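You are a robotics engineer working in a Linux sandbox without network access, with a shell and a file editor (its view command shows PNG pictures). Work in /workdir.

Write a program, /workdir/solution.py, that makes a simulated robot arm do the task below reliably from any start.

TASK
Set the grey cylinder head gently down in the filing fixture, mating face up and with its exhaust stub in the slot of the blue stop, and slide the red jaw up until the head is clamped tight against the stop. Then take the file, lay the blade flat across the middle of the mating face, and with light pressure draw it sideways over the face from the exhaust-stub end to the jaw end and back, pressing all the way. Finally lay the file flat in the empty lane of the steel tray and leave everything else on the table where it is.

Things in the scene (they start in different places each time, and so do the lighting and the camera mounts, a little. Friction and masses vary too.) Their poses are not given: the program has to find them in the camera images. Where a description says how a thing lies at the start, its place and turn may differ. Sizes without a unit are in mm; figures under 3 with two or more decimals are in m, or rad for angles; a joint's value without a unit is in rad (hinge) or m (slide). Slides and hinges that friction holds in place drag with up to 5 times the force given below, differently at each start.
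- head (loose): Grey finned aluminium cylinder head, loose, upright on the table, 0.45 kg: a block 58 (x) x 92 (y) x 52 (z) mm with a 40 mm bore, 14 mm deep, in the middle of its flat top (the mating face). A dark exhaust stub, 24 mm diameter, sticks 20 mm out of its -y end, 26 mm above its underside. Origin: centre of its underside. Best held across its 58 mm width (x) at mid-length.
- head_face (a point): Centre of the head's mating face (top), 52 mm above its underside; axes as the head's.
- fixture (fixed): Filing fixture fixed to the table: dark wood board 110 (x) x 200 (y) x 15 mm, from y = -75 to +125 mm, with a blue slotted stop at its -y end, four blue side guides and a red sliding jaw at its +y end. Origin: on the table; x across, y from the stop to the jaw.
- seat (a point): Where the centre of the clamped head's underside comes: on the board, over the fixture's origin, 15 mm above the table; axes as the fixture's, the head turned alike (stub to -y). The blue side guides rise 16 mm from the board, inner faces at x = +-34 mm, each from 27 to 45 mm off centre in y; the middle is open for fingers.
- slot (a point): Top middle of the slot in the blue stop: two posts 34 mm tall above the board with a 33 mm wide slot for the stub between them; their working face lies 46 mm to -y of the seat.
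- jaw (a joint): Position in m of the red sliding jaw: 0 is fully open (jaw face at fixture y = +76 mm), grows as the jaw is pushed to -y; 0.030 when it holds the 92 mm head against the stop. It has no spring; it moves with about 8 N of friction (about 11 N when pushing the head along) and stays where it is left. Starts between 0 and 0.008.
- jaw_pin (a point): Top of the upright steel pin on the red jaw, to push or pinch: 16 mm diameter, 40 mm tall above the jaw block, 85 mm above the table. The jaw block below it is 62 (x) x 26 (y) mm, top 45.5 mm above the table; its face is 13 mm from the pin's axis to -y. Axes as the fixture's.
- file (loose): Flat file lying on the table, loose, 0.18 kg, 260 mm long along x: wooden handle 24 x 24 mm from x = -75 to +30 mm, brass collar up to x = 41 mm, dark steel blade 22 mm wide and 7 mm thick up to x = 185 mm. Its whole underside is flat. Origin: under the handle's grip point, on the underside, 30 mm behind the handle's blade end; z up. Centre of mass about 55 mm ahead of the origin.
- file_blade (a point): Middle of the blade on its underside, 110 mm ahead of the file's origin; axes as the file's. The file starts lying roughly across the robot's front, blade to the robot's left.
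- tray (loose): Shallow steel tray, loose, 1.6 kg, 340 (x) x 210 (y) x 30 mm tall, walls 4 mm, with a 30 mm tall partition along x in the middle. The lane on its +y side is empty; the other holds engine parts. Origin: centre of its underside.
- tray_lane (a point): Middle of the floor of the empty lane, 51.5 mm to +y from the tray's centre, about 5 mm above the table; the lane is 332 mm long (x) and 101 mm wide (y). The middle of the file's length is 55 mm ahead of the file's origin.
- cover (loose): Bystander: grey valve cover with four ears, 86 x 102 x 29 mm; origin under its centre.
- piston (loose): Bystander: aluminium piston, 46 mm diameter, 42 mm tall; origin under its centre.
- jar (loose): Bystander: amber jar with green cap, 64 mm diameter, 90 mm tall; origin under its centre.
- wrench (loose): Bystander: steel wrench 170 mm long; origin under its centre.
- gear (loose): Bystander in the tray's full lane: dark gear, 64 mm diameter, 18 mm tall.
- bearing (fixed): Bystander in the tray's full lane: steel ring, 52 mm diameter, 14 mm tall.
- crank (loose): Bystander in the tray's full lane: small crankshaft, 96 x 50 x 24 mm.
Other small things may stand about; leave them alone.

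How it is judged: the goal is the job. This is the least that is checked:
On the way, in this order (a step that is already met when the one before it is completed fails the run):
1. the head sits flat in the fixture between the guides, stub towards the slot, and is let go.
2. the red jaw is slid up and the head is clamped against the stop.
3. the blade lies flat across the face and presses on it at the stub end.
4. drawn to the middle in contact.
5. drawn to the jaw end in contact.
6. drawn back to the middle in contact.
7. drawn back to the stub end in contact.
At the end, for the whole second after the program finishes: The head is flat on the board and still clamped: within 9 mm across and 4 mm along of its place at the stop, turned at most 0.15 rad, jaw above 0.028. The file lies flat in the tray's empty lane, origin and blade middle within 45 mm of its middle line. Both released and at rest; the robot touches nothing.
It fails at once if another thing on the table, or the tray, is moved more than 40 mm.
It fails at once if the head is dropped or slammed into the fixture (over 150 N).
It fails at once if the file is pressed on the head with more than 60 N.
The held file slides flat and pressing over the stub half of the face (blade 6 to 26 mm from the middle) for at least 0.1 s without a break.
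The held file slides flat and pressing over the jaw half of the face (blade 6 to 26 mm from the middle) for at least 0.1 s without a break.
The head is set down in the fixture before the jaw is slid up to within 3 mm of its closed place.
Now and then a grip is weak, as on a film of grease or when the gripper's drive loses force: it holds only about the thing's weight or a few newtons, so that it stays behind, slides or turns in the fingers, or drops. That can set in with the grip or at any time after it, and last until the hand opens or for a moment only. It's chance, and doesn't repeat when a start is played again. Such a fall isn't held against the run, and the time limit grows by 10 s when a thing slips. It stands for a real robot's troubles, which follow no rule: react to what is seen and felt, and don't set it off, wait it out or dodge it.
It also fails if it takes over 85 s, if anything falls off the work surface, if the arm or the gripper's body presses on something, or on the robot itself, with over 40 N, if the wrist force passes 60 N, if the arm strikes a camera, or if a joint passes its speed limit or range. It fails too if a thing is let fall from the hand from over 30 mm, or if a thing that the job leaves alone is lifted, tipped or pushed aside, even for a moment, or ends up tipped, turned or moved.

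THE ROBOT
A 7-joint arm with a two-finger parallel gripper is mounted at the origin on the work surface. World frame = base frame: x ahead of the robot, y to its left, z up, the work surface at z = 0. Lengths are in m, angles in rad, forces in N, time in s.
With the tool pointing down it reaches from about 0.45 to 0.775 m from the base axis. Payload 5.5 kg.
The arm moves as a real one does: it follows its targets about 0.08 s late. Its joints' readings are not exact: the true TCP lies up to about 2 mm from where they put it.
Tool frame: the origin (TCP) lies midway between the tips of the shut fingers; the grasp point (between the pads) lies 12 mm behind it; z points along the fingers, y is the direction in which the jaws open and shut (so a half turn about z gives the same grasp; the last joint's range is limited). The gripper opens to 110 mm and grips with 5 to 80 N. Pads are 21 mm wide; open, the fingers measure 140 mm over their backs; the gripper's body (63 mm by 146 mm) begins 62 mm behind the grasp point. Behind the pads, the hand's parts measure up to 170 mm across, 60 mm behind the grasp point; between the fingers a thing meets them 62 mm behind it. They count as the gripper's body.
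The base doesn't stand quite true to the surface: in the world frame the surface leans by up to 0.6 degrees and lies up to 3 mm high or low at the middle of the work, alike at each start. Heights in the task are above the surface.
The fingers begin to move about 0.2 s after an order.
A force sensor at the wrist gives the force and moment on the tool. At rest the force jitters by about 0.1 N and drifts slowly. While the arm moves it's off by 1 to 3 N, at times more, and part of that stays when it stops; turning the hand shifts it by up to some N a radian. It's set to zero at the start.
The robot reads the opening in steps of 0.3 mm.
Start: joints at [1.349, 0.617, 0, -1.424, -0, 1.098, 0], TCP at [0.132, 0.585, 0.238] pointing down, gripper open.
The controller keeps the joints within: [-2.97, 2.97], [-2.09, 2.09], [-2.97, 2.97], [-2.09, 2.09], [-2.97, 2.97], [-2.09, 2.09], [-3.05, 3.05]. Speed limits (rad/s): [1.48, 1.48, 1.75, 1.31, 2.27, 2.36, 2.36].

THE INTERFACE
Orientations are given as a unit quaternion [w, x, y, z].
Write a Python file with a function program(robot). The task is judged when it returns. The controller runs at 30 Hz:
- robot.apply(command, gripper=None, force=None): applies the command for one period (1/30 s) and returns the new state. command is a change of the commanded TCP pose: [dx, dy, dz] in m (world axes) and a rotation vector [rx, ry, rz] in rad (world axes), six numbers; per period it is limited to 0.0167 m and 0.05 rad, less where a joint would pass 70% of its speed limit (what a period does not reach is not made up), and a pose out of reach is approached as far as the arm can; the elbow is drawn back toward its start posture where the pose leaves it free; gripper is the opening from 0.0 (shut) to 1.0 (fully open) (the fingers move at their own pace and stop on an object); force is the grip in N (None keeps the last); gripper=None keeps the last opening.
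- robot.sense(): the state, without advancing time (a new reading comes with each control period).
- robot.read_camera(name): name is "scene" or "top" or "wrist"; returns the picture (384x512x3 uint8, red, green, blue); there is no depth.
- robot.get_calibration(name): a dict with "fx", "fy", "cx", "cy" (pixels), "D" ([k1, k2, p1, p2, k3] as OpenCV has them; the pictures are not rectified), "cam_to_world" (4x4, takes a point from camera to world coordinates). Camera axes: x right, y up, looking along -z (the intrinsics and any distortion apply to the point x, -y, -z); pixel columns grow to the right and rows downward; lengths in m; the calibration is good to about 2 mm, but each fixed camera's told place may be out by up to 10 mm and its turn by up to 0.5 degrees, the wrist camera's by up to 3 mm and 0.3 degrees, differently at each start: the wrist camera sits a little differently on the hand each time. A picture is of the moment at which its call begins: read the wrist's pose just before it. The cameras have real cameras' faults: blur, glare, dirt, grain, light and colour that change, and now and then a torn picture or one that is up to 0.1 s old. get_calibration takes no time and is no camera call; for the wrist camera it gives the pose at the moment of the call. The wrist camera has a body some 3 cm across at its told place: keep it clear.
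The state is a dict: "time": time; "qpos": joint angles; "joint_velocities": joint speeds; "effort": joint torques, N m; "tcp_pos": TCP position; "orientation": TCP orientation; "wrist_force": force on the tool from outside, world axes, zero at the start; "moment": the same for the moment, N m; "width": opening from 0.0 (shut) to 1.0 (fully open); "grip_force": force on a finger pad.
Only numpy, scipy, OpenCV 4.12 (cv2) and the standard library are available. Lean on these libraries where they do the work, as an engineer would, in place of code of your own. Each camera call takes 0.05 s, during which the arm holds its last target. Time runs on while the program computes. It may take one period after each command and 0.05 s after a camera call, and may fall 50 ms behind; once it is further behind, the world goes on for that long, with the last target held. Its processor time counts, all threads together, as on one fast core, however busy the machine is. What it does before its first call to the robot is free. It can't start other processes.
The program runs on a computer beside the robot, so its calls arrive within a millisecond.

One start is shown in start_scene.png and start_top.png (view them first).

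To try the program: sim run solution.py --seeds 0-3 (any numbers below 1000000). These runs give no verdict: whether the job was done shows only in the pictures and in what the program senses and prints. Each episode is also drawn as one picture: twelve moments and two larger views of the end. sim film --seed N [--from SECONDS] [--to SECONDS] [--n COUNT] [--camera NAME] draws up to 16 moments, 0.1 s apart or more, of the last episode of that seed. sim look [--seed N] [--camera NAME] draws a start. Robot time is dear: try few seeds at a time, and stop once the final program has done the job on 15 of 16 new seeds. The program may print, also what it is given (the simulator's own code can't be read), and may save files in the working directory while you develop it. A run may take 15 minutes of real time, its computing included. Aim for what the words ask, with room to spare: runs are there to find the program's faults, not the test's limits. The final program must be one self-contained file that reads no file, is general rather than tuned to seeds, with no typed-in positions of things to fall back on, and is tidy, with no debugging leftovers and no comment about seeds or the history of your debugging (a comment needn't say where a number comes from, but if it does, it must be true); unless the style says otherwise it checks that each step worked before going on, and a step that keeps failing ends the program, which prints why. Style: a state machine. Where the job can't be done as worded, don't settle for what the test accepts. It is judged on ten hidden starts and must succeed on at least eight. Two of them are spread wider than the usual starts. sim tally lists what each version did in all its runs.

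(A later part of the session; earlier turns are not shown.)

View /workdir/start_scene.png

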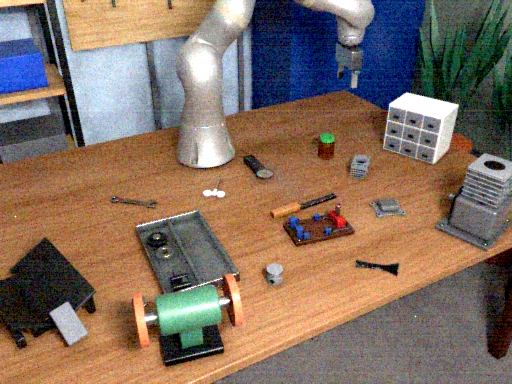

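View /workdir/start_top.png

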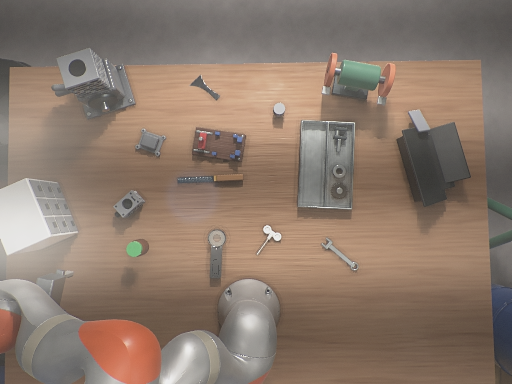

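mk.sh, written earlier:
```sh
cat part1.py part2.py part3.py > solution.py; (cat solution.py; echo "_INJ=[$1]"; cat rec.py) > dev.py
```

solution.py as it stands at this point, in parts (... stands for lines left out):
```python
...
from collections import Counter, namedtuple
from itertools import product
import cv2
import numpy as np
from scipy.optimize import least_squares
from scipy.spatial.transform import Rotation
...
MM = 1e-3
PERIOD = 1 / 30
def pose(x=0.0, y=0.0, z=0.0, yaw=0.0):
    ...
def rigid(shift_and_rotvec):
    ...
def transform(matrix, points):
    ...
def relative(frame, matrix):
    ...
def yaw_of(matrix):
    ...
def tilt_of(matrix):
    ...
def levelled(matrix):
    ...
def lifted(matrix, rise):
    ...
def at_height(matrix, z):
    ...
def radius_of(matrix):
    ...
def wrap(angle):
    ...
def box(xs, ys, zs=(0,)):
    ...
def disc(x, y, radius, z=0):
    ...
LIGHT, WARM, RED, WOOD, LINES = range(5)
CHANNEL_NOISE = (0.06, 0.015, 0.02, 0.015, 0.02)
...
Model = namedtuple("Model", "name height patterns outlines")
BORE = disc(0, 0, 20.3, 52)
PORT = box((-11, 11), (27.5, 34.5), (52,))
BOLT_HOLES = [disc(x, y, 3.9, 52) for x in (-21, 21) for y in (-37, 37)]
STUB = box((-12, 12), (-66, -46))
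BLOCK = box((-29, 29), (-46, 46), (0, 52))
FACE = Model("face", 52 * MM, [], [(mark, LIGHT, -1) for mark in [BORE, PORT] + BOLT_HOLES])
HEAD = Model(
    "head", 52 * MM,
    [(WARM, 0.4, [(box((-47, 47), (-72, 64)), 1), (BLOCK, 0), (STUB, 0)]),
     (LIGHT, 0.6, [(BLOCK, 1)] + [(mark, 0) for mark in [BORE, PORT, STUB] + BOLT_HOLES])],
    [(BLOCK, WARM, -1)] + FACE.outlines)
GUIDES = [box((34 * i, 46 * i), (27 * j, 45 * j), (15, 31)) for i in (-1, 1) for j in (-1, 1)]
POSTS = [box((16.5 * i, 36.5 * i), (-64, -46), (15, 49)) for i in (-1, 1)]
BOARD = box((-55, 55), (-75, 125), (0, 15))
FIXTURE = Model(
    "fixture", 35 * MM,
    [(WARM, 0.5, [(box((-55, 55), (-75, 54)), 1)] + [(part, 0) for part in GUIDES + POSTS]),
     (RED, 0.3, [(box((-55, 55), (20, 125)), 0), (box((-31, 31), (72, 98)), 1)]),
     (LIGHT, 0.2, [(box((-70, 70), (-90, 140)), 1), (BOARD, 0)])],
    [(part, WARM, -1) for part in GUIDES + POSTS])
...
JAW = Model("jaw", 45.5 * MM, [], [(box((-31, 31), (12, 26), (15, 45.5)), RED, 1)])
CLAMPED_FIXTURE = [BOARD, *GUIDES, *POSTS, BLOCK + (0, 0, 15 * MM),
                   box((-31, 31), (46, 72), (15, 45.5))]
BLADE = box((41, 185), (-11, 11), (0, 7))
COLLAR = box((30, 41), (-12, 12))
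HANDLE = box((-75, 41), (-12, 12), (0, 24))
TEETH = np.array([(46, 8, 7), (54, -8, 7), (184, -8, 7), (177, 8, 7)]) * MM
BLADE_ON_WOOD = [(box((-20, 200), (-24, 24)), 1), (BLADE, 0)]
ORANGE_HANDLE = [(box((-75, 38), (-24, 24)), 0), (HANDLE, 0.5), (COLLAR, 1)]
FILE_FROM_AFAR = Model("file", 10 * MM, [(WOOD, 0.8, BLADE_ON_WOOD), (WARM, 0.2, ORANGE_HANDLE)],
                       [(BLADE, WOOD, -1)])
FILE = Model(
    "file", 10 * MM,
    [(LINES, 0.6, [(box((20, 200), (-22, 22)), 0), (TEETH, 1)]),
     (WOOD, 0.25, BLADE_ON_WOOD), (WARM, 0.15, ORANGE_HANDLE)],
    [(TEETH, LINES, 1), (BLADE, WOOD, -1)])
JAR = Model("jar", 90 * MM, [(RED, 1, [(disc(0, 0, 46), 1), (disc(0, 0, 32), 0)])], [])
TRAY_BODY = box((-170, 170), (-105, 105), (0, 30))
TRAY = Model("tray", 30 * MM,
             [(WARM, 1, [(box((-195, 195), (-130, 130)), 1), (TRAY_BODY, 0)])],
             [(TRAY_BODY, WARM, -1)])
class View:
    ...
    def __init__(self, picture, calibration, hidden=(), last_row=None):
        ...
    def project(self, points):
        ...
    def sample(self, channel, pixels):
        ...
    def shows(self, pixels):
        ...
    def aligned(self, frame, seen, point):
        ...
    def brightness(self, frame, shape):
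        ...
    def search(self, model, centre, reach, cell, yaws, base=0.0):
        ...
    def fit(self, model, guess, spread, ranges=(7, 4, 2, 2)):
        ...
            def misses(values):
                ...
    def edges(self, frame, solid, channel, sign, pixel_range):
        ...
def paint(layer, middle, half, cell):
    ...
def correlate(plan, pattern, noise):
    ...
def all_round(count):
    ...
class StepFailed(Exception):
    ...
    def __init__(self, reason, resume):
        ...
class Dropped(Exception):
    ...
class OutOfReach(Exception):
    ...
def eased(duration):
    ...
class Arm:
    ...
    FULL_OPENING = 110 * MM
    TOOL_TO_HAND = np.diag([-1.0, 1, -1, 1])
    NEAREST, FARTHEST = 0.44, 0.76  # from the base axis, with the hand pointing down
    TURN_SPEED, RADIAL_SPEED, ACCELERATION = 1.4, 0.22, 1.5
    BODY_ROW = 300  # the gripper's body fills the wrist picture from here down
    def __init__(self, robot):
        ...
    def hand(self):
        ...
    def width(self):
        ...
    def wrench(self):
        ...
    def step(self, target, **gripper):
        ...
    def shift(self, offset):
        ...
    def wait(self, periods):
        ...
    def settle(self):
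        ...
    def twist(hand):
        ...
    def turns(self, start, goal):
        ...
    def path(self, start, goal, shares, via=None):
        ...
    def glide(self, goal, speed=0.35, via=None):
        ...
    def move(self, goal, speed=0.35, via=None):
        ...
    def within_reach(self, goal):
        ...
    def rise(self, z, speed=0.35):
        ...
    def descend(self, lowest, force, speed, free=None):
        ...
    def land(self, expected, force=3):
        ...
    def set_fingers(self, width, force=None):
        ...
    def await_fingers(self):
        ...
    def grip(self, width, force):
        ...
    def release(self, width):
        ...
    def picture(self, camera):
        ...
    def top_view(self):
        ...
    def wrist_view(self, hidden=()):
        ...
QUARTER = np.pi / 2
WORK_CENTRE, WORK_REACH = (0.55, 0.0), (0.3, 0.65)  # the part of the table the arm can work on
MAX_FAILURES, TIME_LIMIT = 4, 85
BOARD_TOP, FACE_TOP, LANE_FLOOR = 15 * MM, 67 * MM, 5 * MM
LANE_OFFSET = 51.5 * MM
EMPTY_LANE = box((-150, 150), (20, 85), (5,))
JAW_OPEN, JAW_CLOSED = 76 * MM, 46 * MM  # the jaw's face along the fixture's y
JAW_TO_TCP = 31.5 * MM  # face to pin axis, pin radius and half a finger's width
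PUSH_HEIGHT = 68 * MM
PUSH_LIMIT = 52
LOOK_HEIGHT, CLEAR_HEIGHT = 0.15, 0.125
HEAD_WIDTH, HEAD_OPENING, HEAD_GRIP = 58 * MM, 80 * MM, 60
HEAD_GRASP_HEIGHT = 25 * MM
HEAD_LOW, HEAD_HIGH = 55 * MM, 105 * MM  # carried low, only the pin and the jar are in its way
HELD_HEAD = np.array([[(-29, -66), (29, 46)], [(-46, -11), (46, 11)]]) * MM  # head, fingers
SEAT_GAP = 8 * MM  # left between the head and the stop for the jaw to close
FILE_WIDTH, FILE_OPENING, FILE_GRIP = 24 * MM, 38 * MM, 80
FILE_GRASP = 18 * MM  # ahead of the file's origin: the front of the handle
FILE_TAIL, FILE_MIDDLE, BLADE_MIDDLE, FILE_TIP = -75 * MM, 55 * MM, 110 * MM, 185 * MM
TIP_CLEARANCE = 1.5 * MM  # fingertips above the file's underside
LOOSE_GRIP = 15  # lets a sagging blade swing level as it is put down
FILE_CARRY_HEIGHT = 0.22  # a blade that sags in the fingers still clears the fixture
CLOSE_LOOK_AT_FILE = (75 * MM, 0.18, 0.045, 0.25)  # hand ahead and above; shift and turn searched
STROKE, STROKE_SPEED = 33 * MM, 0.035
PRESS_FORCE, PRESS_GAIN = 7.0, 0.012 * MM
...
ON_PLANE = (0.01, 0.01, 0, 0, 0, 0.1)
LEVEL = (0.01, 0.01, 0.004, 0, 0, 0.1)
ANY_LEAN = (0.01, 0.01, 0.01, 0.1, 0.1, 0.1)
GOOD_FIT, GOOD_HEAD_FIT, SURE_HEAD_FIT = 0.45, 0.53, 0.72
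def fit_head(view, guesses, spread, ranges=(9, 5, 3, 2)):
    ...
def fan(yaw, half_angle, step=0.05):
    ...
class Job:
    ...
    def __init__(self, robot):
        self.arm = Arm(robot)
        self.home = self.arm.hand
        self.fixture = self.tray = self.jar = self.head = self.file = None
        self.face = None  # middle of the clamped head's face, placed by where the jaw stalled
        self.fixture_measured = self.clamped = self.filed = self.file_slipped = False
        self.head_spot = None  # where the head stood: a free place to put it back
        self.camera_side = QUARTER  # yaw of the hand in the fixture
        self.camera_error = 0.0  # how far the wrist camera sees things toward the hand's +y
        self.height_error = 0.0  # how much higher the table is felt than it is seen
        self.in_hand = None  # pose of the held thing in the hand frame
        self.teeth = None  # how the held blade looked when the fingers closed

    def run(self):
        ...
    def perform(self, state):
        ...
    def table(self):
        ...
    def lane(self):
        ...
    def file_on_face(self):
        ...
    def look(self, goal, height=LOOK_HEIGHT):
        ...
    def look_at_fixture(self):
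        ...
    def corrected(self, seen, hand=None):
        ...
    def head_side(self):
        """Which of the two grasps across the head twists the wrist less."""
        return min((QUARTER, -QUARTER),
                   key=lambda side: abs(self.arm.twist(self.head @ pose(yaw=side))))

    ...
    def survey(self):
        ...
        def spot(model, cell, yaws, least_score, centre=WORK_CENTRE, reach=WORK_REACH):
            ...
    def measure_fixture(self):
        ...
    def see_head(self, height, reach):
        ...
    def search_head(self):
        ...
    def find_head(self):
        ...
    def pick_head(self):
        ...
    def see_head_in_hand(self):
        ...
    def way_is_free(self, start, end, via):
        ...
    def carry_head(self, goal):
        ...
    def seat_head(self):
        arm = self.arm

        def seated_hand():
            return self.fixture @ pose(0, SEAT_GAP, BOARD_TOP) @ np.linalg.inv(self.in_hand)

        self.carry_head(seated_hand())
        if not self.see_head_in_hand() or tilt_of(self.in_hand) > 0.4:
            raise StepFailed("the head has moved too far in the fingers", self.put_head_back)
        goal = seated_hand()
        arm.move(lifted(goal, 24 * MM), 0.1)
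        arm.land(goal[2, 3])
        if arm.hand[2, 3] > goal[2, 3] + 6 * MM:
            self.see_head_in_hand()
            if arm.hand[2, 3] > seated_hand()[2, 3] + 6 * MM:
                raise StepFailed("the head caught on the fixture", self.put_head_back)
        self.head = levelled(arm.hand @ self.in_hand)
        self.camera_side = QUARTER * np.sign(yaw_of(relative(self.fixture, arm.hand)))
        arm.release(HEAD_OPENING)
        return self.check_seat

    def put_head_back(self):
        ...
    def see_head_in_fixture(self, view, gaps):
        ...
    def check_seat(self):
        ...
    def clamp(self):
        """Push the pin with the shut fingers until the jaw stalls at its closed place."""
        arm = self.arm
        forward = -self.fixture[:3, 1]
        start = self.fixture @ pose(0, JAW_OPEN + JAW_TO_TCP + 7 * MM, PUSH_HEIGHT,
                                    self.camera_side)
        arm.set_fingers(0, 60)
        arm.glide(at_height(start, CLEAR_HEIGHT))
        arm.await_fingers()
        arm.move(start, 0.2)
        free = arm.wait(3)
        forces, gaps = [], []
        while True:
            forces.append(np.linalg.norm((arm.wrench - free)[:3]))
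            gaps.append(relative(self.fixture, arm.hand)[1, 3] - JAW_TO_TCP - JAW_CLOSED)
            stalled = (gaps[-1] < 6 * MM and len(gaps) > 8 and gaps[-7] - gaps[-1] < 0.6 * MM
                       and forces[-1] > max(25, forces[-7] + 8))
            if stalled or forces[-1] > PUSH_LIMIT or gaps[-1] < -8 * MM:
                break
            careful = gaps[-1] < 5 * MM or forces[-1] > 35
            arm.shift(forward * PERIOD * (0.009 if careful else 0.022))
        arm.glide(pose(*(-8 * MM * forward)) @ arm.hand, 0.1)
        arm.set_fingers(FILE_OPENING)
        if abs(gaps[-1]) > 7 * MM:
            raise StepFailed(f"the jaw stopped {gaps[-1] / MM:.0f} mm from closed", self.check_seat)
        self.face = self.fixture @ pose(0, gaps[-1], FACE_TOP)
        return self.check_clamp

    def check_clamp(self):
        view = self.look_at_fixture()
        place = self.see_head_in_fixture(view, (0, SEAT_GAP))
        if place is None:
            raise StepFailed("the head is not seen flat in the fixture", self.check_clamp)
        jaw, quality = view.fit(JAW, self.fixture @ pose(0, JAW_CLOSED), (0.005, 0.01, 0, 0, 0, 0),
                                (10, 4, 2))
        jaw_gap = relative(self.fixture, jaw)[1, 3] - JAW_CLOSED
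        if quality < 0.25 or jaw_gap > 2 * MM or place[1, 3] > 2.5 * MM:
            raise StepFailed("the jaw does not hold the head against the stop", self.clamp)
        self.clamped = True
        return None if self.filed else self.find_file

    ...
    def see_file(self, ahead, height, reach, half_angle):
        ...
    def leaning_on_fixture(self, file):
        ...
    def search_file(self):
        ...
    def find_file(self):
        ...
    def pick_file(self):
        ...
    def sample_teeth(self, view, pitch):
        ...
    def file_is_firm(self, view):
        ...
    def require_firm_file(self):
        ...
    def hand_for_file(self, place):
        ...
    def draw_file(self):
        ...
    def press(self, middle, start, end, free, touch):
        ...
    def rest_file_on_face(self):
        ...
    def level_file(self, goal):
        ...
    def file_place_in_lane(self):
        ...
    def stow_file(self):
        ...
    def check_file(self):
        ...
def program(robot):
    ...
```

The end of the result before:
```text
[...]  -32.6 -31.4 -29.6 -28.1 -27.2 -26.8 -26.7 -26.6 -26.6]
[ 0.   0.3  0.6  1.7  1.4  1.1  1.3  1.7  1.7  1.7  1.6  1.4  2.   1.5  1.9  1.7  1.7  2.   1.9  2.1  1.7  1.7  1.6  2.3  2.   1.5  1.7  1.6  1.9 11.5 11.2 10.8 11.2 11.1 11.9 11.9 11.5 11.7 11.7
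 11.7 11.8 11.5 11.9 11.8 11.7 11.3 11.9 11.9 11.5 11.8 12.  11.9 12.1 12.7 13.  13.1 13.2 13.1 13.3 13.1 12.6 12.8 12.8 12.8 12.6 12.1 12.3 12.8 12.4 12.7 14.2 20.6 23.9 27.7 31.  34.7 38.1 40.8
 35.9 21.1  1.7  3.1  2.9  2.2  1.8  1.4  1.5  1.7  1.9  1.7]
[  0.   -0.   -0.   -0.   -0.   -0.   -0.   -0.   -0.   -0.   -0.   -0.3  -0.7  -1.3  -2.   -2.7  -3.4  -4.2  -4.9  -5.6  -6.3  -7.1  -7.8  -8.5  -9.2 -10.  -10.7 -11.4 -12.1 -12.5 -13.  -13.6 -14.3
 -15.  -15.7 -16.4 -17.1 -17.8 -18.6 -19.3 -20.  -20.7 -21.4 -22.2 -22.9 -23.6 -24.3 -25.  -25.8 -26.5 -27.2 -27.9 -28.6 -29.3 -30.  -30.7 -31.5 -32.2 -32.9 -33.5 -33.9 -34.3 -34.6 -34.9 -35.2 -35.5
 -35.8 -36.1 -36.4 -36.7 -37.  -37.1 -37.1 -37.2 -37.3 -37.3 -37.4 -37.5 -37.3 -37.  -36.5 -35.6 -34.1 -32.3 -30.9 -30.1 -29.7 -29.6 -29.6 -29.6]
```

```bash
cd /workdir; python3 - <<'E'
def rep(s,a,b):
    assert a in s,a
    return s.replace(a,b)
s=open('part3.py').read()
s=rep(s,"        self.camera_side = QUARTER * np.sign(yaw_of(relative(self.fixture, arm.hand)))\n","")
s=rep(s,'''        """Which of the two grasps across the head twists the wrist less."""
        return min((QUARTER, -QUARTER),
                   key=lambda side: abs(self.arm.twist(self.head @ pose(yaw=side))))
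''','''        """Which grasp across the head twists the wrist less, favouring the side measured from."""
        def cost(side):
            favoured = self.fixture_measured and side == self.camera_side
            return abs(self.arm.twist(self.head @ pose(yaw=side))) - favoured

        return min((QUARTER, -QUARTER), key=cost)
''')
s=rep(s,"# yaw of the hand in the fixture","# hand's yaw in the fixture for every look, so errors cancel")
s=rep(s,'''gaps[-7] - gaps[-1] < 0.6 * MM
                       and forces[-1] > max(25, forces[-7] + 8))''','''gaps[-7] - gaps[-1] < 0.9 * MM
                       and forces[-1] > max(least_force, forces[-7] + 8))''')
s=rep(s,"        forces, gaps = [], []\n","        least_force = 28 if self.face is None else PUSH_LIMIT  # a second push is a harder one\n        forces, gaps = [], []\n")
s=rep(s,"jaw_gap > 2 * MM or place[1, 3] > 2.5 * MM","max(jaw_gap, place[1, 3]) > 2.5 * MM").replace("quality < 0.25 or","quality < 0.2 or")
open('part3.py','w').write(s)
E
sh mk.sh; awk 'length>100{print FILENAME":"FNR": "length}' solution.py; python3 -m pyflakes solution.py; cat part2.py part3.py | head -330
```

```bash
cd /workdir; sleep 1; cat part2.py part3.py | tail -n +331
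```

```text
solution.py:320: 101
solution.py:403: 102
# --------------------------------------------------------------------------------------- arm

class StepFailed(Exception):
    """A step did not work; `resume` is the state that carries on from there."""

    def __init__(self, reason, resume):
        super().__init__(reason)
        self.resume = resume


class Dropped(Exception):
    """The fingers have closed on nothing while they should be holding a thing."""


class OutOfReach(Exception):
    """The arm cannot get to the pose it was sent to."""


def eased(duration):
    """Shares of a move, one per control period, that rise smoothly to 1."""
    time = np.linspace(0, 1, int(duration / PERIOD) + 2)[1:]
    return time * time * (3 - 2 * time)


class Arm:
    """Moves the hand frame: origin at the TCP, z up, x toward the wrist camera, y along the jaws."""

    FULL_OPENING = 110 * MM
    TOOL_TO_HAND = np.diag([-1.0, 1, -1, 1])
    NEAREST, FARTHEST = 0.44, 0.76  # from the base axis, with the hand pointing down
    TURN_SPEED, RADIAL_SPEED, ACCELERATION = 1.4, 0.22, 1.5
    BODY_ROW = 300  # the gripper's body fills the wrist picture from here down

    def __init__(self, robot):
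        self.robot = robot
        self.state = robot.sense()
        self.target = self.hand
        self.held_width = None

    @property
    def hand(self):
        tool = np.eye(4)
        tool[:3, :3] = Rotation.from_quat(self.state["orientation"], scalar_first=True).as_matrix()
        tool[:3, 3] = self.state["tcp_pos"]
        return tool @ self.TOOL_TO_HAND

    @property
    def width(self):
        return self.state["width"] * self.FULL_OPENING

    @property
    def wrench(self):
        return np.r_[self.state["wrist_force"], self.state["moment"]]

    def step(self, target, **gripper):
        turn = Rotation.from_matrix(target[:3, :3] @ self.target[:3, :3].T).as_rotvec()
        self.state = self.robot.apply(np.r_[target[:3, 3] - self.target[:3, 3], turn], **gripper)
        self.target = target
        if self.held_width is not None and self.width < self.held_width - 6 * MM:
            self.held_width = None
            raise Dropped

    def shift(self, offset):
        self.step(pose(*offset) @ self.target)

    def wait(self, periods):
        """Hold still and return the mean wrench."""
        readings = []
        for _ in range(periods):
            self.step(self.target)
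            readings.append(self.wrench)
        return np.mean(readings, axis=0)

    def settle(self):
        self.wait(4)
        for _ in range(15):
            if abs(self.state["joint_velocities"]).max() < 0.015:
                return
            self.wait(1)

    @staticmethod
    def twist(hand):
        """The hand's yaw from straight outward, which is about what the last joint turns."""
        return wrap(yaw_of(hand) - np.arctan2(hand[1, 3], hand[0, 3]))

    def turns(self, start, goal):
        """The hand's turn the way round that the last joint allows, and that joint's share."""
        swing = np.arctan2(goal[1, 3], goal[0, 3]) - np.arctan2(start[1, 3], start[0, 3])
        twist = self.twist(goal) - self.twist(start)
        return twist + swing, twist

    def path(self, start, goal, shares, via=None):
        """Poses along a straight line, or along a curve drawn toward the point `via`."""
        a, b = start[:3, 3], goal[:3, 3]
        via = (a + b) / 2 if via is None else via
        turn, _ = self.turns(start, goal)
        lean = Rotation.from_matrix(relative(pose(yaw=turn) @ start, goal)[:3, :3]).as_rotvec()
        for share in shares:
            hand = pose(yaw=share * turn) @ start @ rigid([0, 0, 0, *(share * lean)])
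            hand[:3, 3] = (1 - share) ** 2 * a + 2 * share * (1 - share) * via + share ** 2 * b
            yield hand

    def glide(self, goal, speed=0.35, via=None):
        """Follow a path with a smooth start and stop."""
        start = self.target
        points = np.array([hand[:3, 3] for hand in self.path(start, goal, eased(0.5), via)])
        steps = np.linalg.norm(np.diff(points, axis=0), axis=1)
        radial_steps = abs(np.diff(np.hypot(points[:, 0], points[:, 1])))
        duration = max(len(points) * max(steps.max() / speed, radial_steps.max() / self.RADIAL_SPEED),
                       np.sqrt(6 * steps.sum() / self.ACCELERATION), 0.1,
                       1.5 * np.abs(self.turns(start, goal)).max() / self.TURN_SPEED)
        for hand in self.path(start, goal, eased(duration), via):
            self.step(hand)

    def move(self, goal, speed=0.35, via=None):
        """Glide through free space, come to rest and make up what the controller left out."""
        for _ in range(3):
            self.glide(goal, speed, via)
            self.settle()
            error = relative(goal, self.hand)
            if np.linalg.norm(error[:3, 3]) < 1 * MM and abs(yaw_of(error)) < 0.005:
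                return
            self.target, via = self.hand, None
        if np.linalg.norm(error[:3, 3]) > 5 * MM or abs(yaw_of(error)) > 0.05:
            raise OutOfReach

    def within_reach(self, goal):
        """The nearest pose to `goal` that the arm reaches with room to spare."""
        radius = radius_of(goal)
        outward = np.clip(radius, self.NEAREST, self.FARTHEST) / radius - 1
        goal = pose(*(outward * goal[:2, 3])) @ levelled(goal)
        return goal @ pose(yaw=np.clip(self.twist(goal), -2.6, 2.6) - self.twist(goal))

    def rise(self, z, speed=0.35):
        if self.target[2, 3] < z:
            self.glide(at_height(self.target, z), speed)

    def descend(self, lowest, force, speed, free=None):
        """Go down until the hand is pushed up by `force`; False if it reaches `lowest` first."""
        free = self.wait(3) if free is None else free
        while self.target[2, 3] > lowest:
            self.shift([0, 0, -speed * PERIOD])
            if self.wrench[2] - free[2] > force:
                self.step(at_height(self.target, self.hand[2, 3]))
                return True
        return False

    def land(self, expected, force=3):
        """Go down to a contact expected at a height, creeping over the last part."""
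        free = self.wait(3)
        return (self.descend(expected + 4 * MM, force, 0.015, free)
                or self.descend(expected - 8 * MM, force, 0.006, free))

    def set_fingers(self, width, force=None):
        self.held_width = None
        self.step(self.target, gripper=width / self.FULL_OPENING, force=force)

    def await_fingers(self):
        self.wait(7)
        for _ in range(40):
            before = self.width
            self.wait(3)
            if abs(self.width - before) < 0.4 * MM:
                return

    def grip(self, width, force):
        """Close on a thing of a known width; False if something else is in the fingers."""
        self.set_fingers(0, force)
        self.await_fingers()
        if abs(self.width - width) < 4 * MM:
            self.held_width = self.width
        return self.held_width is not None

    def release(self, width):
        self.set_fingers(width)
        self.await_fingers()

    def picture(self, camera):
        return np.median([self.robot.read_camera(camera) for _ in range(3)], axis=0)

    def top_view(self):
        return View(self.picture("top"), self.robot.get_calibration("top"))

    def wrist_view(self, hidden=()):
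        inner = self.width / 2 / MM - 1
        fingers = [transform(self.hand, box((-12, 12), (i * inner, i * (inner + 20)), (-1, 70)))
                   for i in (-1, 1)]
        return View(self.picture("wrist"), self.robot.get_calibration("wrist"),
                    fingers + list(hidden), self.BODY_ROW)


# --------------------------------------------------------------------------------------- job

QUARTER = np.pi / 2
WORK_CENTRE, WORK_REACH = (0.55, 0.0), (0.3, 0.65)  # the part of the table the arm can work on
MAX_FAILURES, TIME_LIMIT = 4, 85

BOARD_TOP, FACE_TOP, LANE_FLOOR = 15 * MM, 67 * MM, 5 * MM
LANE_OFFSET = 51.5 * MM
EMPTY_LANE = box((-150, 150), (20, 85), (5,))
JAW_OPEN, JAW_CLOSED = 76 * MM, 46 * MM  # the jaw's face along the fixture's y
JAW_TO_TCP = 31.5 * MM  # face to pin axis, pin radius and half a finger's width
PUSH_HEIGHT = 68 * MM
PUSH_LIMIT = 52

LOOK_HEIGHT, CLEAR_HEIGHT = 0.15, 0.125
HEAD_WIDTH, HEAD_OPENING, HEAD_GRIP = 58 * MM, 80 * MM, 60
HEAD_GRASP_HEIGHT = 25 * MM
HEAD_LOW, HEAD_HIGH = 55 * MM, 105 * MM  # carried low, only the pin and the jar are in its way
HELD_HEAD = np.array([[(-29, -66), (29, 46)], [(-46, -11), (46, 11)]]) * MM  # head, fingers
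SEAT_GAP = 8 * MM  # left between the head and the stop for the jaw to close

FILE_WIDTH, FILE_OPENING, FILE_GRIP = 24 * MM, 38 * MM, 80
FILE_GRASP = 18 * MM  # ahead of the file's origin: the front of the handle
FILE_TAIL, FILE_MIDDLE, BLADE_MIDDLE, FILE_TIP = -75 * MM, 55 * MM, 110 * MM, 185 * MM
TIP_CLEARANCE = 1.5 * MM  # fingertips above the file's underside
LOOSE_GRIP = 15  # lets a sagging blade swing level as it is put down
FILE_CARRY_HEIGHT = 0.22  # a blade that sags in the fingers still clears the fixture
CLOSE_LOOK_AT_FILE = (75 * MM, 0.18, 0.045, 0.25)  # hand ahead and above; shift and turn searched
STROKE, STROKE_SPEED = 33 * MM, 0.035
PRESS_FORCE, PRESS_GAIN = 7.0, 0.012 * MM

# How far a guess may be out when a fit starts: x, y, z and turns about them.
ON_PLANE = (0.01, 0.01, 0, 0, 0, 0.1)
LEVEL = (0.01, 0.01, 0.004, 0, 0, 0.1)
ANY_LEAN = (0.01, 0.01, 0.01, 0.1, 0.1, 0.1)
GOOD_FIT, GOOD_HEAD_FIT, SURE_HEAD_FIT = 0.45, 0.53, 0.72


def fit_head(view, guesses, spread, ranges=(9, 5, 3, 2)):
    """The best fit from a row of guesses, rated on the outline and on the marks of the face."""
    best = (None, -1.0)
    for guess in guesses:
        head, quality = view.fit(HEAD, guess, spread, ranges)
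        quality = (quality + view.fit(FACE, head, ON_PLANE, (2, 2))[1]) / 2
        if quality > best[1]:
            best = (head, quality)
        if quality > SURE_HEAD_FIT:
            break
    return best


def fan(yaw, half_angle, step=0.05):
    count = int(half_angle / step)
    return yaw + step * np.arange(-count, count + 1)


class Job:
    """The state machine. A state returns the next state, or raises StepFailed to recover."""

    def __init__(self, robot):
        self.arm = Arm(robot)
        self.home = self.arm.hand
        self.fixture = self.tray = self.jar = self.head = self.file = None
        self.face = None  # middle of the clamped head's face, placed by where the jaw stalled
        self.fixture_measured = self.clamped = self.filed = self.file_slipped = False
        self.head_spot = None  # where the head stood: a free place to put it back
        self.camera_side = QUARTER  # hand's yaw in the fixture for every look, so errors cancel
        self.camera_error = 0.0  # how far the wrist camera sees things toward the hand's +y
        self.height_error = 0.0  # how much higher the table is felt than it is seen
        self.in_hand = None  # pose of the held thing in the hand frame
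        self.teeth = None  # how the held blade looked when the fingers closed

    def run(self):
        state, failures = self.survey, Counter()
        while state is not None:
            try:
                state = self.perform(state)
            except StepFailed as failure:
                failures[state] += 1
                print(f"{self.arm.state['time']:.1f} s, {state.__name__}: {failure}")
                if failures[state] >= MAX_FAILURES:
                    print(f"Giving up: {state.__name__} keeps failing.")
                    return
                state = failure.resume
        print("Job done.")

    def perform(self, state):
        try:
            return state()
        except OutOfReach:
            raise StepFailed("the arm cannot reach there", state) from None
        except Dropped:
            self.arm.set_fingers(Arm.FULL_OPENING)
            below = at_height(levelled(self.arm.hand @ self.in_hand), self.table)
            if not self.clamped:
                self.head = below
                raise StepFailed("the head slipped out of the hand", self.search_head) from None
            self.file, self.file_slipped = below, True
            raise StepFailed("the file slipped out of the hand", self.search_file) from None

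    # ---- helpers

    @property
    def table(self):
        return self.fixture[2, 3]

    @property
    def lane(self):
        return self.tray @ pose(0, LANE_OFFSET, LANE_FLOOR)

    @property
    def file_on_face(self):
        return self.file[2, 3] > self.table + FACE_TOP - 5 * MM and tilt_of(self.file) < 0.04

    def look(self, goal, height=LOOK_HEIGHT):
        self.arm.rise(CLEAR_HEIGHT)
        self.arm.move(at_height(self.arm.within_reach(goal), height))
        return self.arm.wrist_view()

    def look_at_fixture(self):
        back = -20 * MM if self.camera_side > 0 else 10 * MM
        return self.look(self.fixture @ pose(0, back, 0, self.camera_side))

    def corrected(self, seen, hand=None):
        """Take the wrist camera's sideways error out of a pose seen from this hand pose."""
        hand = self.arm.hand if hand is None else hand
        return pose(*(-self.camera_error * hand[:3, 1])) @ seen

    def head_side(self):
        """Which grasp across the head twists the wrist less, favouring the side measured from."""
        def cost(side):
            favoured = self.fixture_measured and side == self.camera_side
            return abs(self.arm.twist(self.head @ pose(yaw=side))) - favoured

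        return min((QUARTER, -QUARTER), key=cost)

    # ---- finding things

    def survey(self):
```

```text
        """Park the arm and find roughly, from above, whatever is still needed."""
        if not np.allclose(self.arm.target, self.home):
            self.arm.rise(FILE_CARRY_HEIGHT)
            self.arm.move(self.home, 0.45)
        view = self.arm.top_view()

        def spot(model, cell, yaws, least_score, centre=WORK_CENTRE, reach=WORK_REACH):
            found, score = view.search(model, centre, reach, cell, yaws)
            if score < least_score:
                raise StepFailed(f"no {model.name} to be seen from above", self.survey)
            return view.fit(model, found, ON_PLANE, (3, 2, 2))[0]

        if self.clamped:
            self.file = spot(FILE_FROM_AFAR, 5 * MM, all_round(80), 0.45, self.file[:2, 3],
                             (0.25, 0.25))
            return self.search_file
        self.head = spot(HEAD, 5 * MM, all_round(24), 0.55)
        if self.fixture_measured:
            return self.find_head
        self.fixture = spot(FIXTURE, 6 * MM, all_round(36), 0.45)
        self.file = spot(FILE_FROM_AFAR, 5 * MM, fan(QUARTER, 1.3, 0.07), 0.55)
        self.jar, _ = view.search(JAR, WORK_CENTRE, np.add(WORK_REACH, 0.1), 5 * MM, [0])
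        tray = spot(TRAY, 10 * MM, fan(0, QUARTER, 0.1), 0.6)
        self.tray = min((tray, tray @ pose(yaw=np.pi)),
                        key=lambda turned: view.brightness(turned, EMPTY_LANE).std())
        return self.measure_fixture

    def measure_fixture(self):
        """Measure the fixture with the hand turned as it will be when it sets the head down."""
        self.camera_side = self.head_side()
        view = self.look_at_fixture()
        rough, _ = view.search(FIXTURE, transform(self.fixture, [0, 25 * MM, 0]), (0.04, 0.04),
                               3 * MM, fan(yaw_of(self.fixture), 0.15))
        fixture, quality = view.fit(FIXTURE, rough, LEVEL)
        if quality < GOOD_FIT:
            raise StepFailed("the fixture is not clearly seen", self.survey)
        fixture = self.corrected(fixture)
        if not self.fixture_measured:
            top_camera_error = pose(*(fixture[:3, 3] - self.fixture[:3, 3]))
            self.head, self.file, self.tray, self.jar = (
                top_camera_error @ thing for thing in (self.head, self.file, self.tray, self.jar))
        self.fixture, self.fixture_measured = fixture, True
        return self.find_head

    def see_head(self, height, reach):
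        """Look for the head near its last known pose and update that; False if it is not seen."""
        self.arm.set_fingers(Arm.FULL_OPENING)
        view = self.look(self.head @ pose(yaw=self.head_side()) @ pose(-30 * MM), height)
        rough, _ = view.search(HEAD, self.head[:2, 3], (reach, reach), 3 * MM, all_round(40),
                               self.table)
        head, quality = fit_head(view, [rough], LEVEL)
        if quality < SURE_HEAD_FIT:  # it may have come to rest on top of something
            guesses = [view.aligned(rough @ pose(0, 0, rise * MM, yaw), rough, [0, 0, HEAD.height])
                       for rise, yaw in product((0, 15, 30), (0, np.pi))]
            leaning, leaning_quality = fit_head(view, guesses, ANY_LEAN, (12, 8, 5, 3, 2))
            if leaning_quality > quality + 0.08:
                head, quality = leaning, leaning_quality
        if quality < GOOD_HEAD_FIT:
            return False
        head = min((head, head @ pose(yaw=np.pi)),
                   key=lambda turned: view.brightness(turned, PORT).mean())
        self.head = self.corrected(head)
        return True

    def search_head(self):
        if not self.see_head(0.21, 0.15):
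            raise StepFailed("no upright head is seen around here", self.survey)
        return self.find_head

    def find_head(self):
        if not self.see_head(LOOK_HEIGHT, 0.05):
            raise StepFailed("the head is not seen where it was expected", self.search_head)
        return self.pick_head

    # ---- the head

    def pick_head(self):
        arm = self.arm
        grasp = min((levelled(self.head @ pose(0, 0, HEAD_GRASP_HEIGHT, side))
                     for side in (QUARTER, -QUARTER)),
                    key=lambda hand: abs(yaw_of(relative(arm.hand, hand))))
        arm.set_fingers(HEAD_OPENING)
        arm.glide(lifted(grasp, 55 * MM))
        if self.head_spot is None:
            self.head_spot = self.head
            arm.move(grasp, 0.15)
        else:  # it may have fallen next to something, so the fingers feel their way down
            arm.move(lifted(grasp, 33 * MM), 0.15)
            if arm.descend(grasp[2, 3], 4, 0.015):
                arm.move(lifted(arm.target, 2 * MM))
            if arm.target[2, 3] > grasp[2, 3] + 17 * MM:
                raise StepFailed("there is no room for the fingers beside the head", self.find_head)
        self.in_hand = relative(arm.target, self.head)
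        if not arm.grip(HEAD_WIDTH, HEAD_GRIP):
            arm.release(HEAD_OPENING)
            raise StepFailed("the fingers did not close across the head", self.find_head)
        grasp = arm.target
        arm.move(lifted(grasp, 15 * MM), 0.1)
        expected = self.in_hand
        if not self.see_head_in_hand() or self.in_hand[2, 3] < expected[2, 3] - 5 * MM:
            arm.descend(grasp[2, 3], 5, 0.018)
            arm.release(HEAD_OPENING)
            raise StepFailed("the head did not come up with the hand", self.find_head)
        return self.seat_head

    def see_head_in_hand(self):
        """Update how the head sits in the fingers; False if it is not seen there.

        A head held squarely is centred between the pads, so the sideways offset it is seen at is
        the camera's error. A head jammed askew is taken as it is seen.
        """
        view, hand = self.arm.wrist_view(), self.arm.hand
        askew = self.arm.width > HEAD_WIDTH + 0.6 * MM
        side = QUARTER * np.sign(yaw_of(self.in_hand))
        square = pose(self.in_hand[0, 3], self.camera_error, self.in_hand[2, 3], side)
        guesses = [hand @ square @ rigid([0, 0, -slide * MM, lean, 0, 0])
                   for lean, slide in product((0, -0.2, 0.2), (0, 7, 14, 21))]
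        head, quality = fit_head(view, guesses, (0.01, 0.01, 0.005, 0.05, 0.02 * askew, 0.02))
        if quality < GOOD_HEAD_FIT:
            return False
        seen = relative(hand, head)
        if askew:
            self.in_hand = pose(0, -self.camera_error) @ seen
            return True
        change, self.camera_error = seen[1, 3] - self.camera_error, seen[1, 3]
        self.fixture = self.fixture @ pose(change * np.sign(self.camera_side))
        lean = Rotation.from_matrix(relative(square, seen)[:3, :3]).as_rotvec()[0]
        self.in_hand = (pose(seen[0, 3], 0, seen[2, 3], side)
                             @ rigid([0, 0, 0, lean if abs(lean) > 0.03 else 0, 0, 0]))
        return True

    def way_is_free(self, start, end, via):
        """True if the head, carried low, stays within reach and off the jaw's pin and the jar."""
        obstacles = ((self.fixture @ pose(0, 85 * MM), 18 * MM), (self.jar, 52 * MM))
        nearest = min(Arm.NEAREST, radius_of(start) - 5 * MM)
        for hand, (centre, radius) in product(self.arm.path(start, end, eased(1), via), obstacles):
            point = relative(hand @ self.in_hand, centre)[:2, 3]
            clearance = min(np.linalg.norm(point - np.clip(point, *part)) for part in HELD_HEAD)
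            if clearance < radius or radius_of(hand) < nearest:
                return False
        return True

    def carry_head(self, goal):
        """Carry the head to above `goal`: low and round the jaw's pin if that way is free."""
        arm = self.arm
        low = self.table - self.in_hand[2, 3] + HEAD_LOW
        start, end = at_height(arm.target, low), at_height(goal, low)
        detours = [None]
        if max(relative(self.fixture, hand)[1, 3] for hand in (start, end)) > 0.06:
            beside = at_height(self.fixture, low)
            detours = [transform(beside, [x, 0.03, 0]) for x in (-0.2, -0.15, -0.1)] + detours
        for via in detours:
            if self.way_is_free(start, end, via):
                arm.rise(low, 0.25)
                arm.move(end, via=via)
                return
        arm.rise(low + HEAD_HIGH - HEAD_LOW, 0.25)
        arm.move(at_height(end, arm.target[2, 3]))
        arm.move(end, 0.2)

    def seat_head(self):
        arm = self.arm

        def seated_hand():
            return self.fixture @ pose(0, SEAT_GAP, BOARD_TOP) @ np.linalg.inv(self.in_hand)

        self.carry_head(seated_hand())
        if not self.see_head_in_hand() or tilt_of(self.in_hand) > 0.4:
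            raise StepFailed("the head has moved too far in the fingers", self.put_head_back)
        goal = seated_hand()
        arm.move(lifted(goal, 24 * MM), 0.1)
        arm.land(goal[2, 3])
        if arm.hand[2, 3] > goal[2, 3] + 6 * MM:
            self.see_head_in_hand()
            if arm.hand[2, 3] > seated_hand()[2, 3] + 6 * MM:
                raise StepFailed("the head caught on the fixture", self.put_head_back)
        self.head = levelled(arm.hand @ self.in_hand)
        arm.release(HEAD_OPENING)
        return self.check_seat

    def put_head_back(self):
        arm = self.arm
        goal = self.head_spot @ np.linalg.inv(self.in_hand)
        self.carry_head(goal)
        arm.move(lifted(goal, 30 * MM), 0.2)
        arm.land(goal[2, 3])
        arm.release(HEAD_OPENING)
        self.head = self.head_spot
        return self.measure_fixture

    def see_head_in_fixture(self, view, gaps):
        """The head's pose relative to its seat, or None if it does not sit flat in the fixture."""
        seat = self.fixture @ pose(z=BOARD_TOP)
        head, quality = fit_head(view, [seat @ pose(0, gap) for gap in gaps], LEVEL)
        leaning, _ = view.fit(HEAD, head, ANY_LEAN, (4, 2))
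        place = relative(seat, self.corrected(head))
        flat = abs(place[2, 3]) < 6 * MM and tilt_of(leaning) < 0.1
        between_guides = abs(place[0, 3]) < 7 * MM and abs(yaw_of(place)) < 0.13
        return place if quality > GOOD_HEAD_FIT and flat and between_guides else None

    def check_seat(self):
        if self.see_head_in_fixture(self.look_at_fixture(), (SEAT_GAP, 0, 2 * SEAT_GAP)) is None:
            raise StepFailed("the head does not sit flat between the guides", self.find_head)
        return self.clamp

    def clamp(self):
        """Push the pin with the shut fingers until the jaw stalls at its closed place."""
        arm = self.arm
        forward = -self.fixture[:3, 1]
        start = self.fixture @ pose(0, JAW_OPEN + JAW_TO_TCP + 7 * MM, PUSH_HEIGHT,
                                    self.camera_side)
        arm.set_fingers(0, 60)
        arm.glide(at_height(start, CLEAR_HEIGHT))
        arm.await_fingers()
        arm.move(start, 0.2)
        free = arm.wait(3)
        least_force = 28 if self.face is None else PUSH_LIMIT  # a second push is a harder one
        forces, gaps = [], []
        while True:
            forces.append(np.linalg.norm((arm.wrench - free)[:3]))
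            gaps.append(relative(self.fixture, arm.hand)[1, 3] - JAW_TO_TCP - JAW_CLOSED)
            stalled = (gaps[-1] < 6 * MM and len(gaps) > 8 and gaps[-7] - gaps[-1] < 0.9 * MM
                       and forces[-1] > max(least_force, forces[-7] + 8))
            if stalled or forces[-1] > PUSH_LIMIT or gaps[-1] < -8 * MM:
                break
            careful = gaps[-1] < 5 * MM or forces[-1] > 35
            arm.shift(forward * PERIOD * (0.009 if careful else 0.022))
        arm.glide(pose(*(-8 * MM * forward)) @ arm.hand, 0.1)
        arm.set_fingers(FILE_OPENING)
        if abs(gaps[-1]) > 7 * MM:
            raise StepFailed(f"the jaw stopped {gaps[-1] / MM:.0f} mm from closed", self.check_seat)
        self.face = self.fixture @ pose(0, gaps[-1], FACE_TOP)
        return self.check_clamp

    def check_clamp(self):
        view = self.look_at_fixture()
        place = self.see_head_in_fixture(view, (0, SEAT_GAP))
        if place is None:
            raise StepFailed("the head is not seen flat in the fixture", self.check_clamp)
        jaw, quality = view.fit(JAW, self.fixture @ pose(0, JAW_CLOSED), (0.005, 0.01, 0, 0, 0, 0),
                                (10, 4, 2))
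        jaw_gap = relative(self.fixture, jaw)[1, 3] - JAW_CLOSED
        if quality < 0.2 or max(jaw_gap, place[1, 3]) > 2.5 * MM:
            raise StepFailed("the jaw does not hold the head against the stop", self.clamp)
        self.clamped = True
        return None if self.filed else self.find_file

    # ---- the file

    def see_file(self, ahead, height, reach, half_angle):
        """Look for the file near its last known pose and update that; False if it is not seen."""
        centre = transform(self.file, [FILE_MIDDLE, 0, 0])
        in_tray = (abs(relative(self.tray, pose(*centre))[:2, 3]) < TRAY_BODY.max(0)[:2]).all()
        base = self.table + (FACE_TOP if self.file_on_face else LANE_FLOOR if in_tray else 0)
        view = self.look(self.file @ pose(ahead), base + height)
        rough, score = view.search(FILE, centre, (reach, reach), 4 * MM,
                                   fan(yaw_of(self.file), half_angle), base)
        file, quality = view.fit(FILE, rough, ON_PLANE)
        leaning = self.leaning_on_fixture(file)
        if self.file_slipped and base == self.table and tilt_of(leaning) > 0.04:
            leaning, leaning_quality = view.fit(
                FILE, view.aligned(leaning, file, BLADE.mean(0)), ON_PLANE, (12, 7, 4, 2))
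            if leaning_quality > quality - 0.1:
                file, quality = leaning, leaning_quality
        if (score + quality) / 2 < GOOD_FIT:
            return False
        self.file = self.corrected(file)
        return True

    def leaning_on_fixture(self, file):
        """How a file lies that has one end on the table, given the fixture under it."""
        along = np.linspace(FILE_TAIL, FILE_TIP, 53)
        points = transform(relative(self.fixture, file), np.outer(along, [1, 0, 0]))[:, :2]
        under = np.max([solid[:, 2].max() * ((points > solid[:, :2].min(0))
                                             & (points < solid[:, :2].max(0))).all(1)
                        for solid in CLAMPED_FIXTURE], axis=0)
        angle, end = min((np.arctan2(under, abs(along - end)).max(), end)
                         for end in (FILE_TAIL, FILE_TIP))
        return file @ rigid([end, 0, 0, 0, min(angle, 0.6) * np.sign(end), 0]) @ pose(-end)

    def search_file(self):
        self.arm.set_fingers(Arm.FULL_OPENING)
        self.file = at_height(levelled(self.file), self.table)
        if not self.see_file(30 * MM, 0.26, 0.16, 1.1):
            raise StepFailed("the file is not seen around here", self.survey)
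        return self.find_file

    def find_file(self):
        self.arm.set_fingers(FILE_OPENING)
        if not self.see_file(*CLOSE_LOOK_AT_FILE):
            raise StepFailed("the file is not seen where it was expected", self.search_file)
        return self.pick_file

    def pick_file(self):
        arm = self.arm
        leaning = tilt_of(self.file) > 0.04
        underside = levelled(self.file @ pose(FILE_GRASP))
        self.in_hand = relative(lifted(underside, TIP_CLEARANCE), self.file)
        arm.glide(lifted(underside, 50 * MM))
        if self.file_on_face:
            arm.move(self.hand_for_file(self.file), 0.1)
        elif leaning:
            arm.move(lifted(underside, 25 * MM), 0.15)
            if arm.descend(self.hand_for_file(self.file)[2, 3], 4, 0.015):
                arm.glide(lifted(arm.target, TIP_CLEARANCE))
        else:
            arm.move(lifted(underside, 11 * MM), 0.15)
            if not arm.land(underside[2, 3] + 2 * MM):
                raise StepFailed("the fingertips found no surface beside the file", self.find_file)
            self.height_error = np.clip(arm.target[2, 3] - underside[2, 3], -5 * MM, 5 * MM)
            arm.glide(lifted(arm.target, TIP_CLEARANCE))
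        if not arm.grip(FILE_WIDTH, FILE_GRIP):
            arm.release(FILE_OPENING)
            raise StepFailed("the fingers did not close across the handle", self.find_file)
        self.teeth = self.sample_teeth(arm.wrist_view(), 0)
        grasp = arm.target
        arm.move(lifted(grasp, 20 * MM), 0.1)
        if not self.file_is_firm(arm.wrist_view()):
            arm.set_fingers(0, LOOSE_GRIP)
            arm.descend(grasp[2, 3], 8, 0.015)
            arm.release(FILE_OPENING)
            raise StepFailed("the file came loose as it was lifted", self.find_file)
        if self.filed:
            return self.stow_file
        if leaning:  # only a file taken from a level surface is held flat enough
            arm.rise(self.face[2, 3] + 30 * MM)
            return self.rest_file_on_face
        return self.draw_file

    def sample_teeth(self, view, pitch):
        """The held blade's teeth, as they would be seen if it had turned about the pads."""
        x, y = np.meshgrid(np.arange(30, 93, 0.5), np.arange(-7.0, 8))
        blade = np.dstack([x, y, np.full_like(x, -7)]) * MM
        pads = self.arm.hand @ rigid([0, self.camera_error, 12 * MM, 0, pitch, 0])
        light = view.sample(LIGHT, view.project(transform(pads, blade)))
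        return (light - cv2.blur(light, (15, 1))).ravel()

    def file_is_firm(self, view):
        """True if the pads press hard and the file lies as it did when they closed on it."""
        pitches = np.arange(-0.1, 0.101, 0.01)
        likeness = [np.corrcoef(self.sample_teeth(view, pitch), self.teeth)[0, 1]
                    for pitch in pitches]
        return (max(likeness) > 0.55 and abs(pitches[np.argmax(likeness)]) < 0.035
                and self.arm.state["grip_force"] > 0.6 * FILE_GRIP)

    def require_firm_file(self):
        if not self.file_is_firm(self.arm.wrist_view()):
            raise StepFailed("the file is loose in the fingers", self.rest_file_on_face)

    def hand_for_file(self, place):
        return lifted(place @ np.linalg.inv(self.in_hand), self.height_error)

    def draw_file(self):
        """Lay the blade across the middle of the face, then draw it from end to end and back."""
        arm = self.arm
        middle = self.hand_for_file(self.face @ pose(-BLADE_MIDDLE))
        if not self.file_on_face:
            arm.rise(FILE_CARRY_HEIGHT)
            arm.move(at_height(middle, FILE_CARRY_HEIGHT))
            self.require_firm_file()
        arm.move(lifted(middle, 6 * MM), 0.25)
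        self.require_firm_file()
        free = arm.wait(3)
        if not arm.descend(middle[2, 3] - 6 * MM, 3, 0.006, free):
            raise StepFailed("the blade met no resistance", self.rest_file_on_face)
        touch = arm.target[2, 3]
        for start, end in ((0, 0), (0, -STROKE), (-STROKE, STROKE), (STROKE, -STROKE)):
            if not self.press(middle, start, end, free, touch):
                raise StepFailed("the blade did not keep pressing", self.rest_file_on_face)
        self.require_firm_file()
        self.filed = True
        return self.stow_file

    def press(self, middle, start, end, free, touch):
        """One stroke along the face under force control; False if the pressure is lost."""
        arm = self.arm
        share = np.r_[eased(abs(end - start) / STROKE_SPEED), np.ones(7)]
        z, slack = arm.target[2, 3], 0
        for y in start + (end - start) * share:
            force = arm.wrench[2] - free[2]
            slack = slack + 1 if force < 2.5 else 0
            if slack > 3 or z < touch - 4 * MM or force > 30:
                return False
            z += PRESS_GAIN * (force - PRESS_FORCE)
            arm.step(at_height(middle @ pose(0, y), z))
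        return True

    def rest_file_on_face(self):
        """Put a badly held file down where it is, balanced on the head, to take it afresh."""
        arm = self.arm
        self.file = self.face @ pose(-FILE_MIDDLE - 10 * MM)
        goal = lifted(self.hand_for_file(self.file), 1 * MM)
        if arm.target[2, 3] > goal[2, 3] + 0.1:  # a sagging tip would reach past the fixture
            self.level_file(self.hand_for_file(self.face @ pose(-BLADE_MIDDLE, -STROKE)))
        arm.glide(at_height(goal, max(arm.target[2, 3], goal[2, 3] + 3 * MM)), 0.15)
        arm.settle()
        arm.descend(goal[2, 3], 6, 0.015)
        arm.release(FILE_OPENING)
        self.file_slipped = True
        return self.find_file

    def level_file(self, goal):
        """Lower a sagging file toward `goal`, so that the surface swings its blade level."""
        arm = self.arm
        arm.glide(at_height(goal, arm.target[2, 3]))
        arm.set_fingers(0, LOOSE_GRIP)
        arm.settle()
        free = arm.wait(3)
        if not arm.descend(goal[2, 3] + 20 * MM, 15, 0.07, free):
            arm.descend(goal[2, 3] + 4 * MM, 8, 0.015, free)

    def file_place_in_lane(self):
        """As near the middle of the empty lane as the arm reaches, blade away from the robot."""
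        place = min((self.lane @ pose(yaw=yaw) @ pose(-FILE_MIDDLE) for yaw in (0, np.pi)),
                    key=lambda place: abs(self.arm.twist(place)))
        too_near = Arm.NEAREST - radius_of(place @ pose(FILE_GRASP))
        return place @ pose(np.clip(1.5 * too_near, 0, 22 * MM))

    def stow_file(self):
        arm = self.arm
        arm.rise(FILE_CARRY_HEIGHT)
        above = arm.within_reach(self.file_place_in_lane() @ pose(FILE_GRASP))
        arm.move(at_height(above, FILE_CARRY_HEIGHT))
        view = arm.wrist_view([transform(arm.hand, box((-80, 170), (-18, 18), (-20, 25)))])
        tray, quality = view.fit(TRAY, self.tray, ON_PLANE, (16, 8, 4, 2))
        if quality < GOOD_FIT:
            raise StepFailed("the tray is not clearly seen", self.stow_file)
        self.tray = self.corrected(tray)
        self.file = self.file_place_in_lane()
        goal = self.hand_for_file(self.file)
        if self.file_is_firm(view):
            arm.move(lifted(goal, 10 * MM), 0.25)
            arm.land(goal[2, 3])
        else:
            self.level_file(goal)
            arm.land(goal[2, 3])
        arm.release(FILE_OPENING)
        return self.check_file

    def check_file(self):
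        if not self.see_file(*CLOSE_LOOK_AT_FILE):
            raise StepFailed("the file is not seen in the tray", self.search_file)
        ends = transform(relative(self.lane, self.file), [[FILE_TAIL, 0, 0], [FILE_TIP, 0, 0]])
        if (abs(ends[:, :2]) > (0.168, 0.04)).any():
            raise StepFailed("the file does not lie within the lane", self.find_file)
        time_to_spare = self.arm.state["time"] < TIME_LIMIT - 7
        return self.check_clamp if self.file_slipped and time_to_spare else None


def program(robot):
    Job(robot).run()
```

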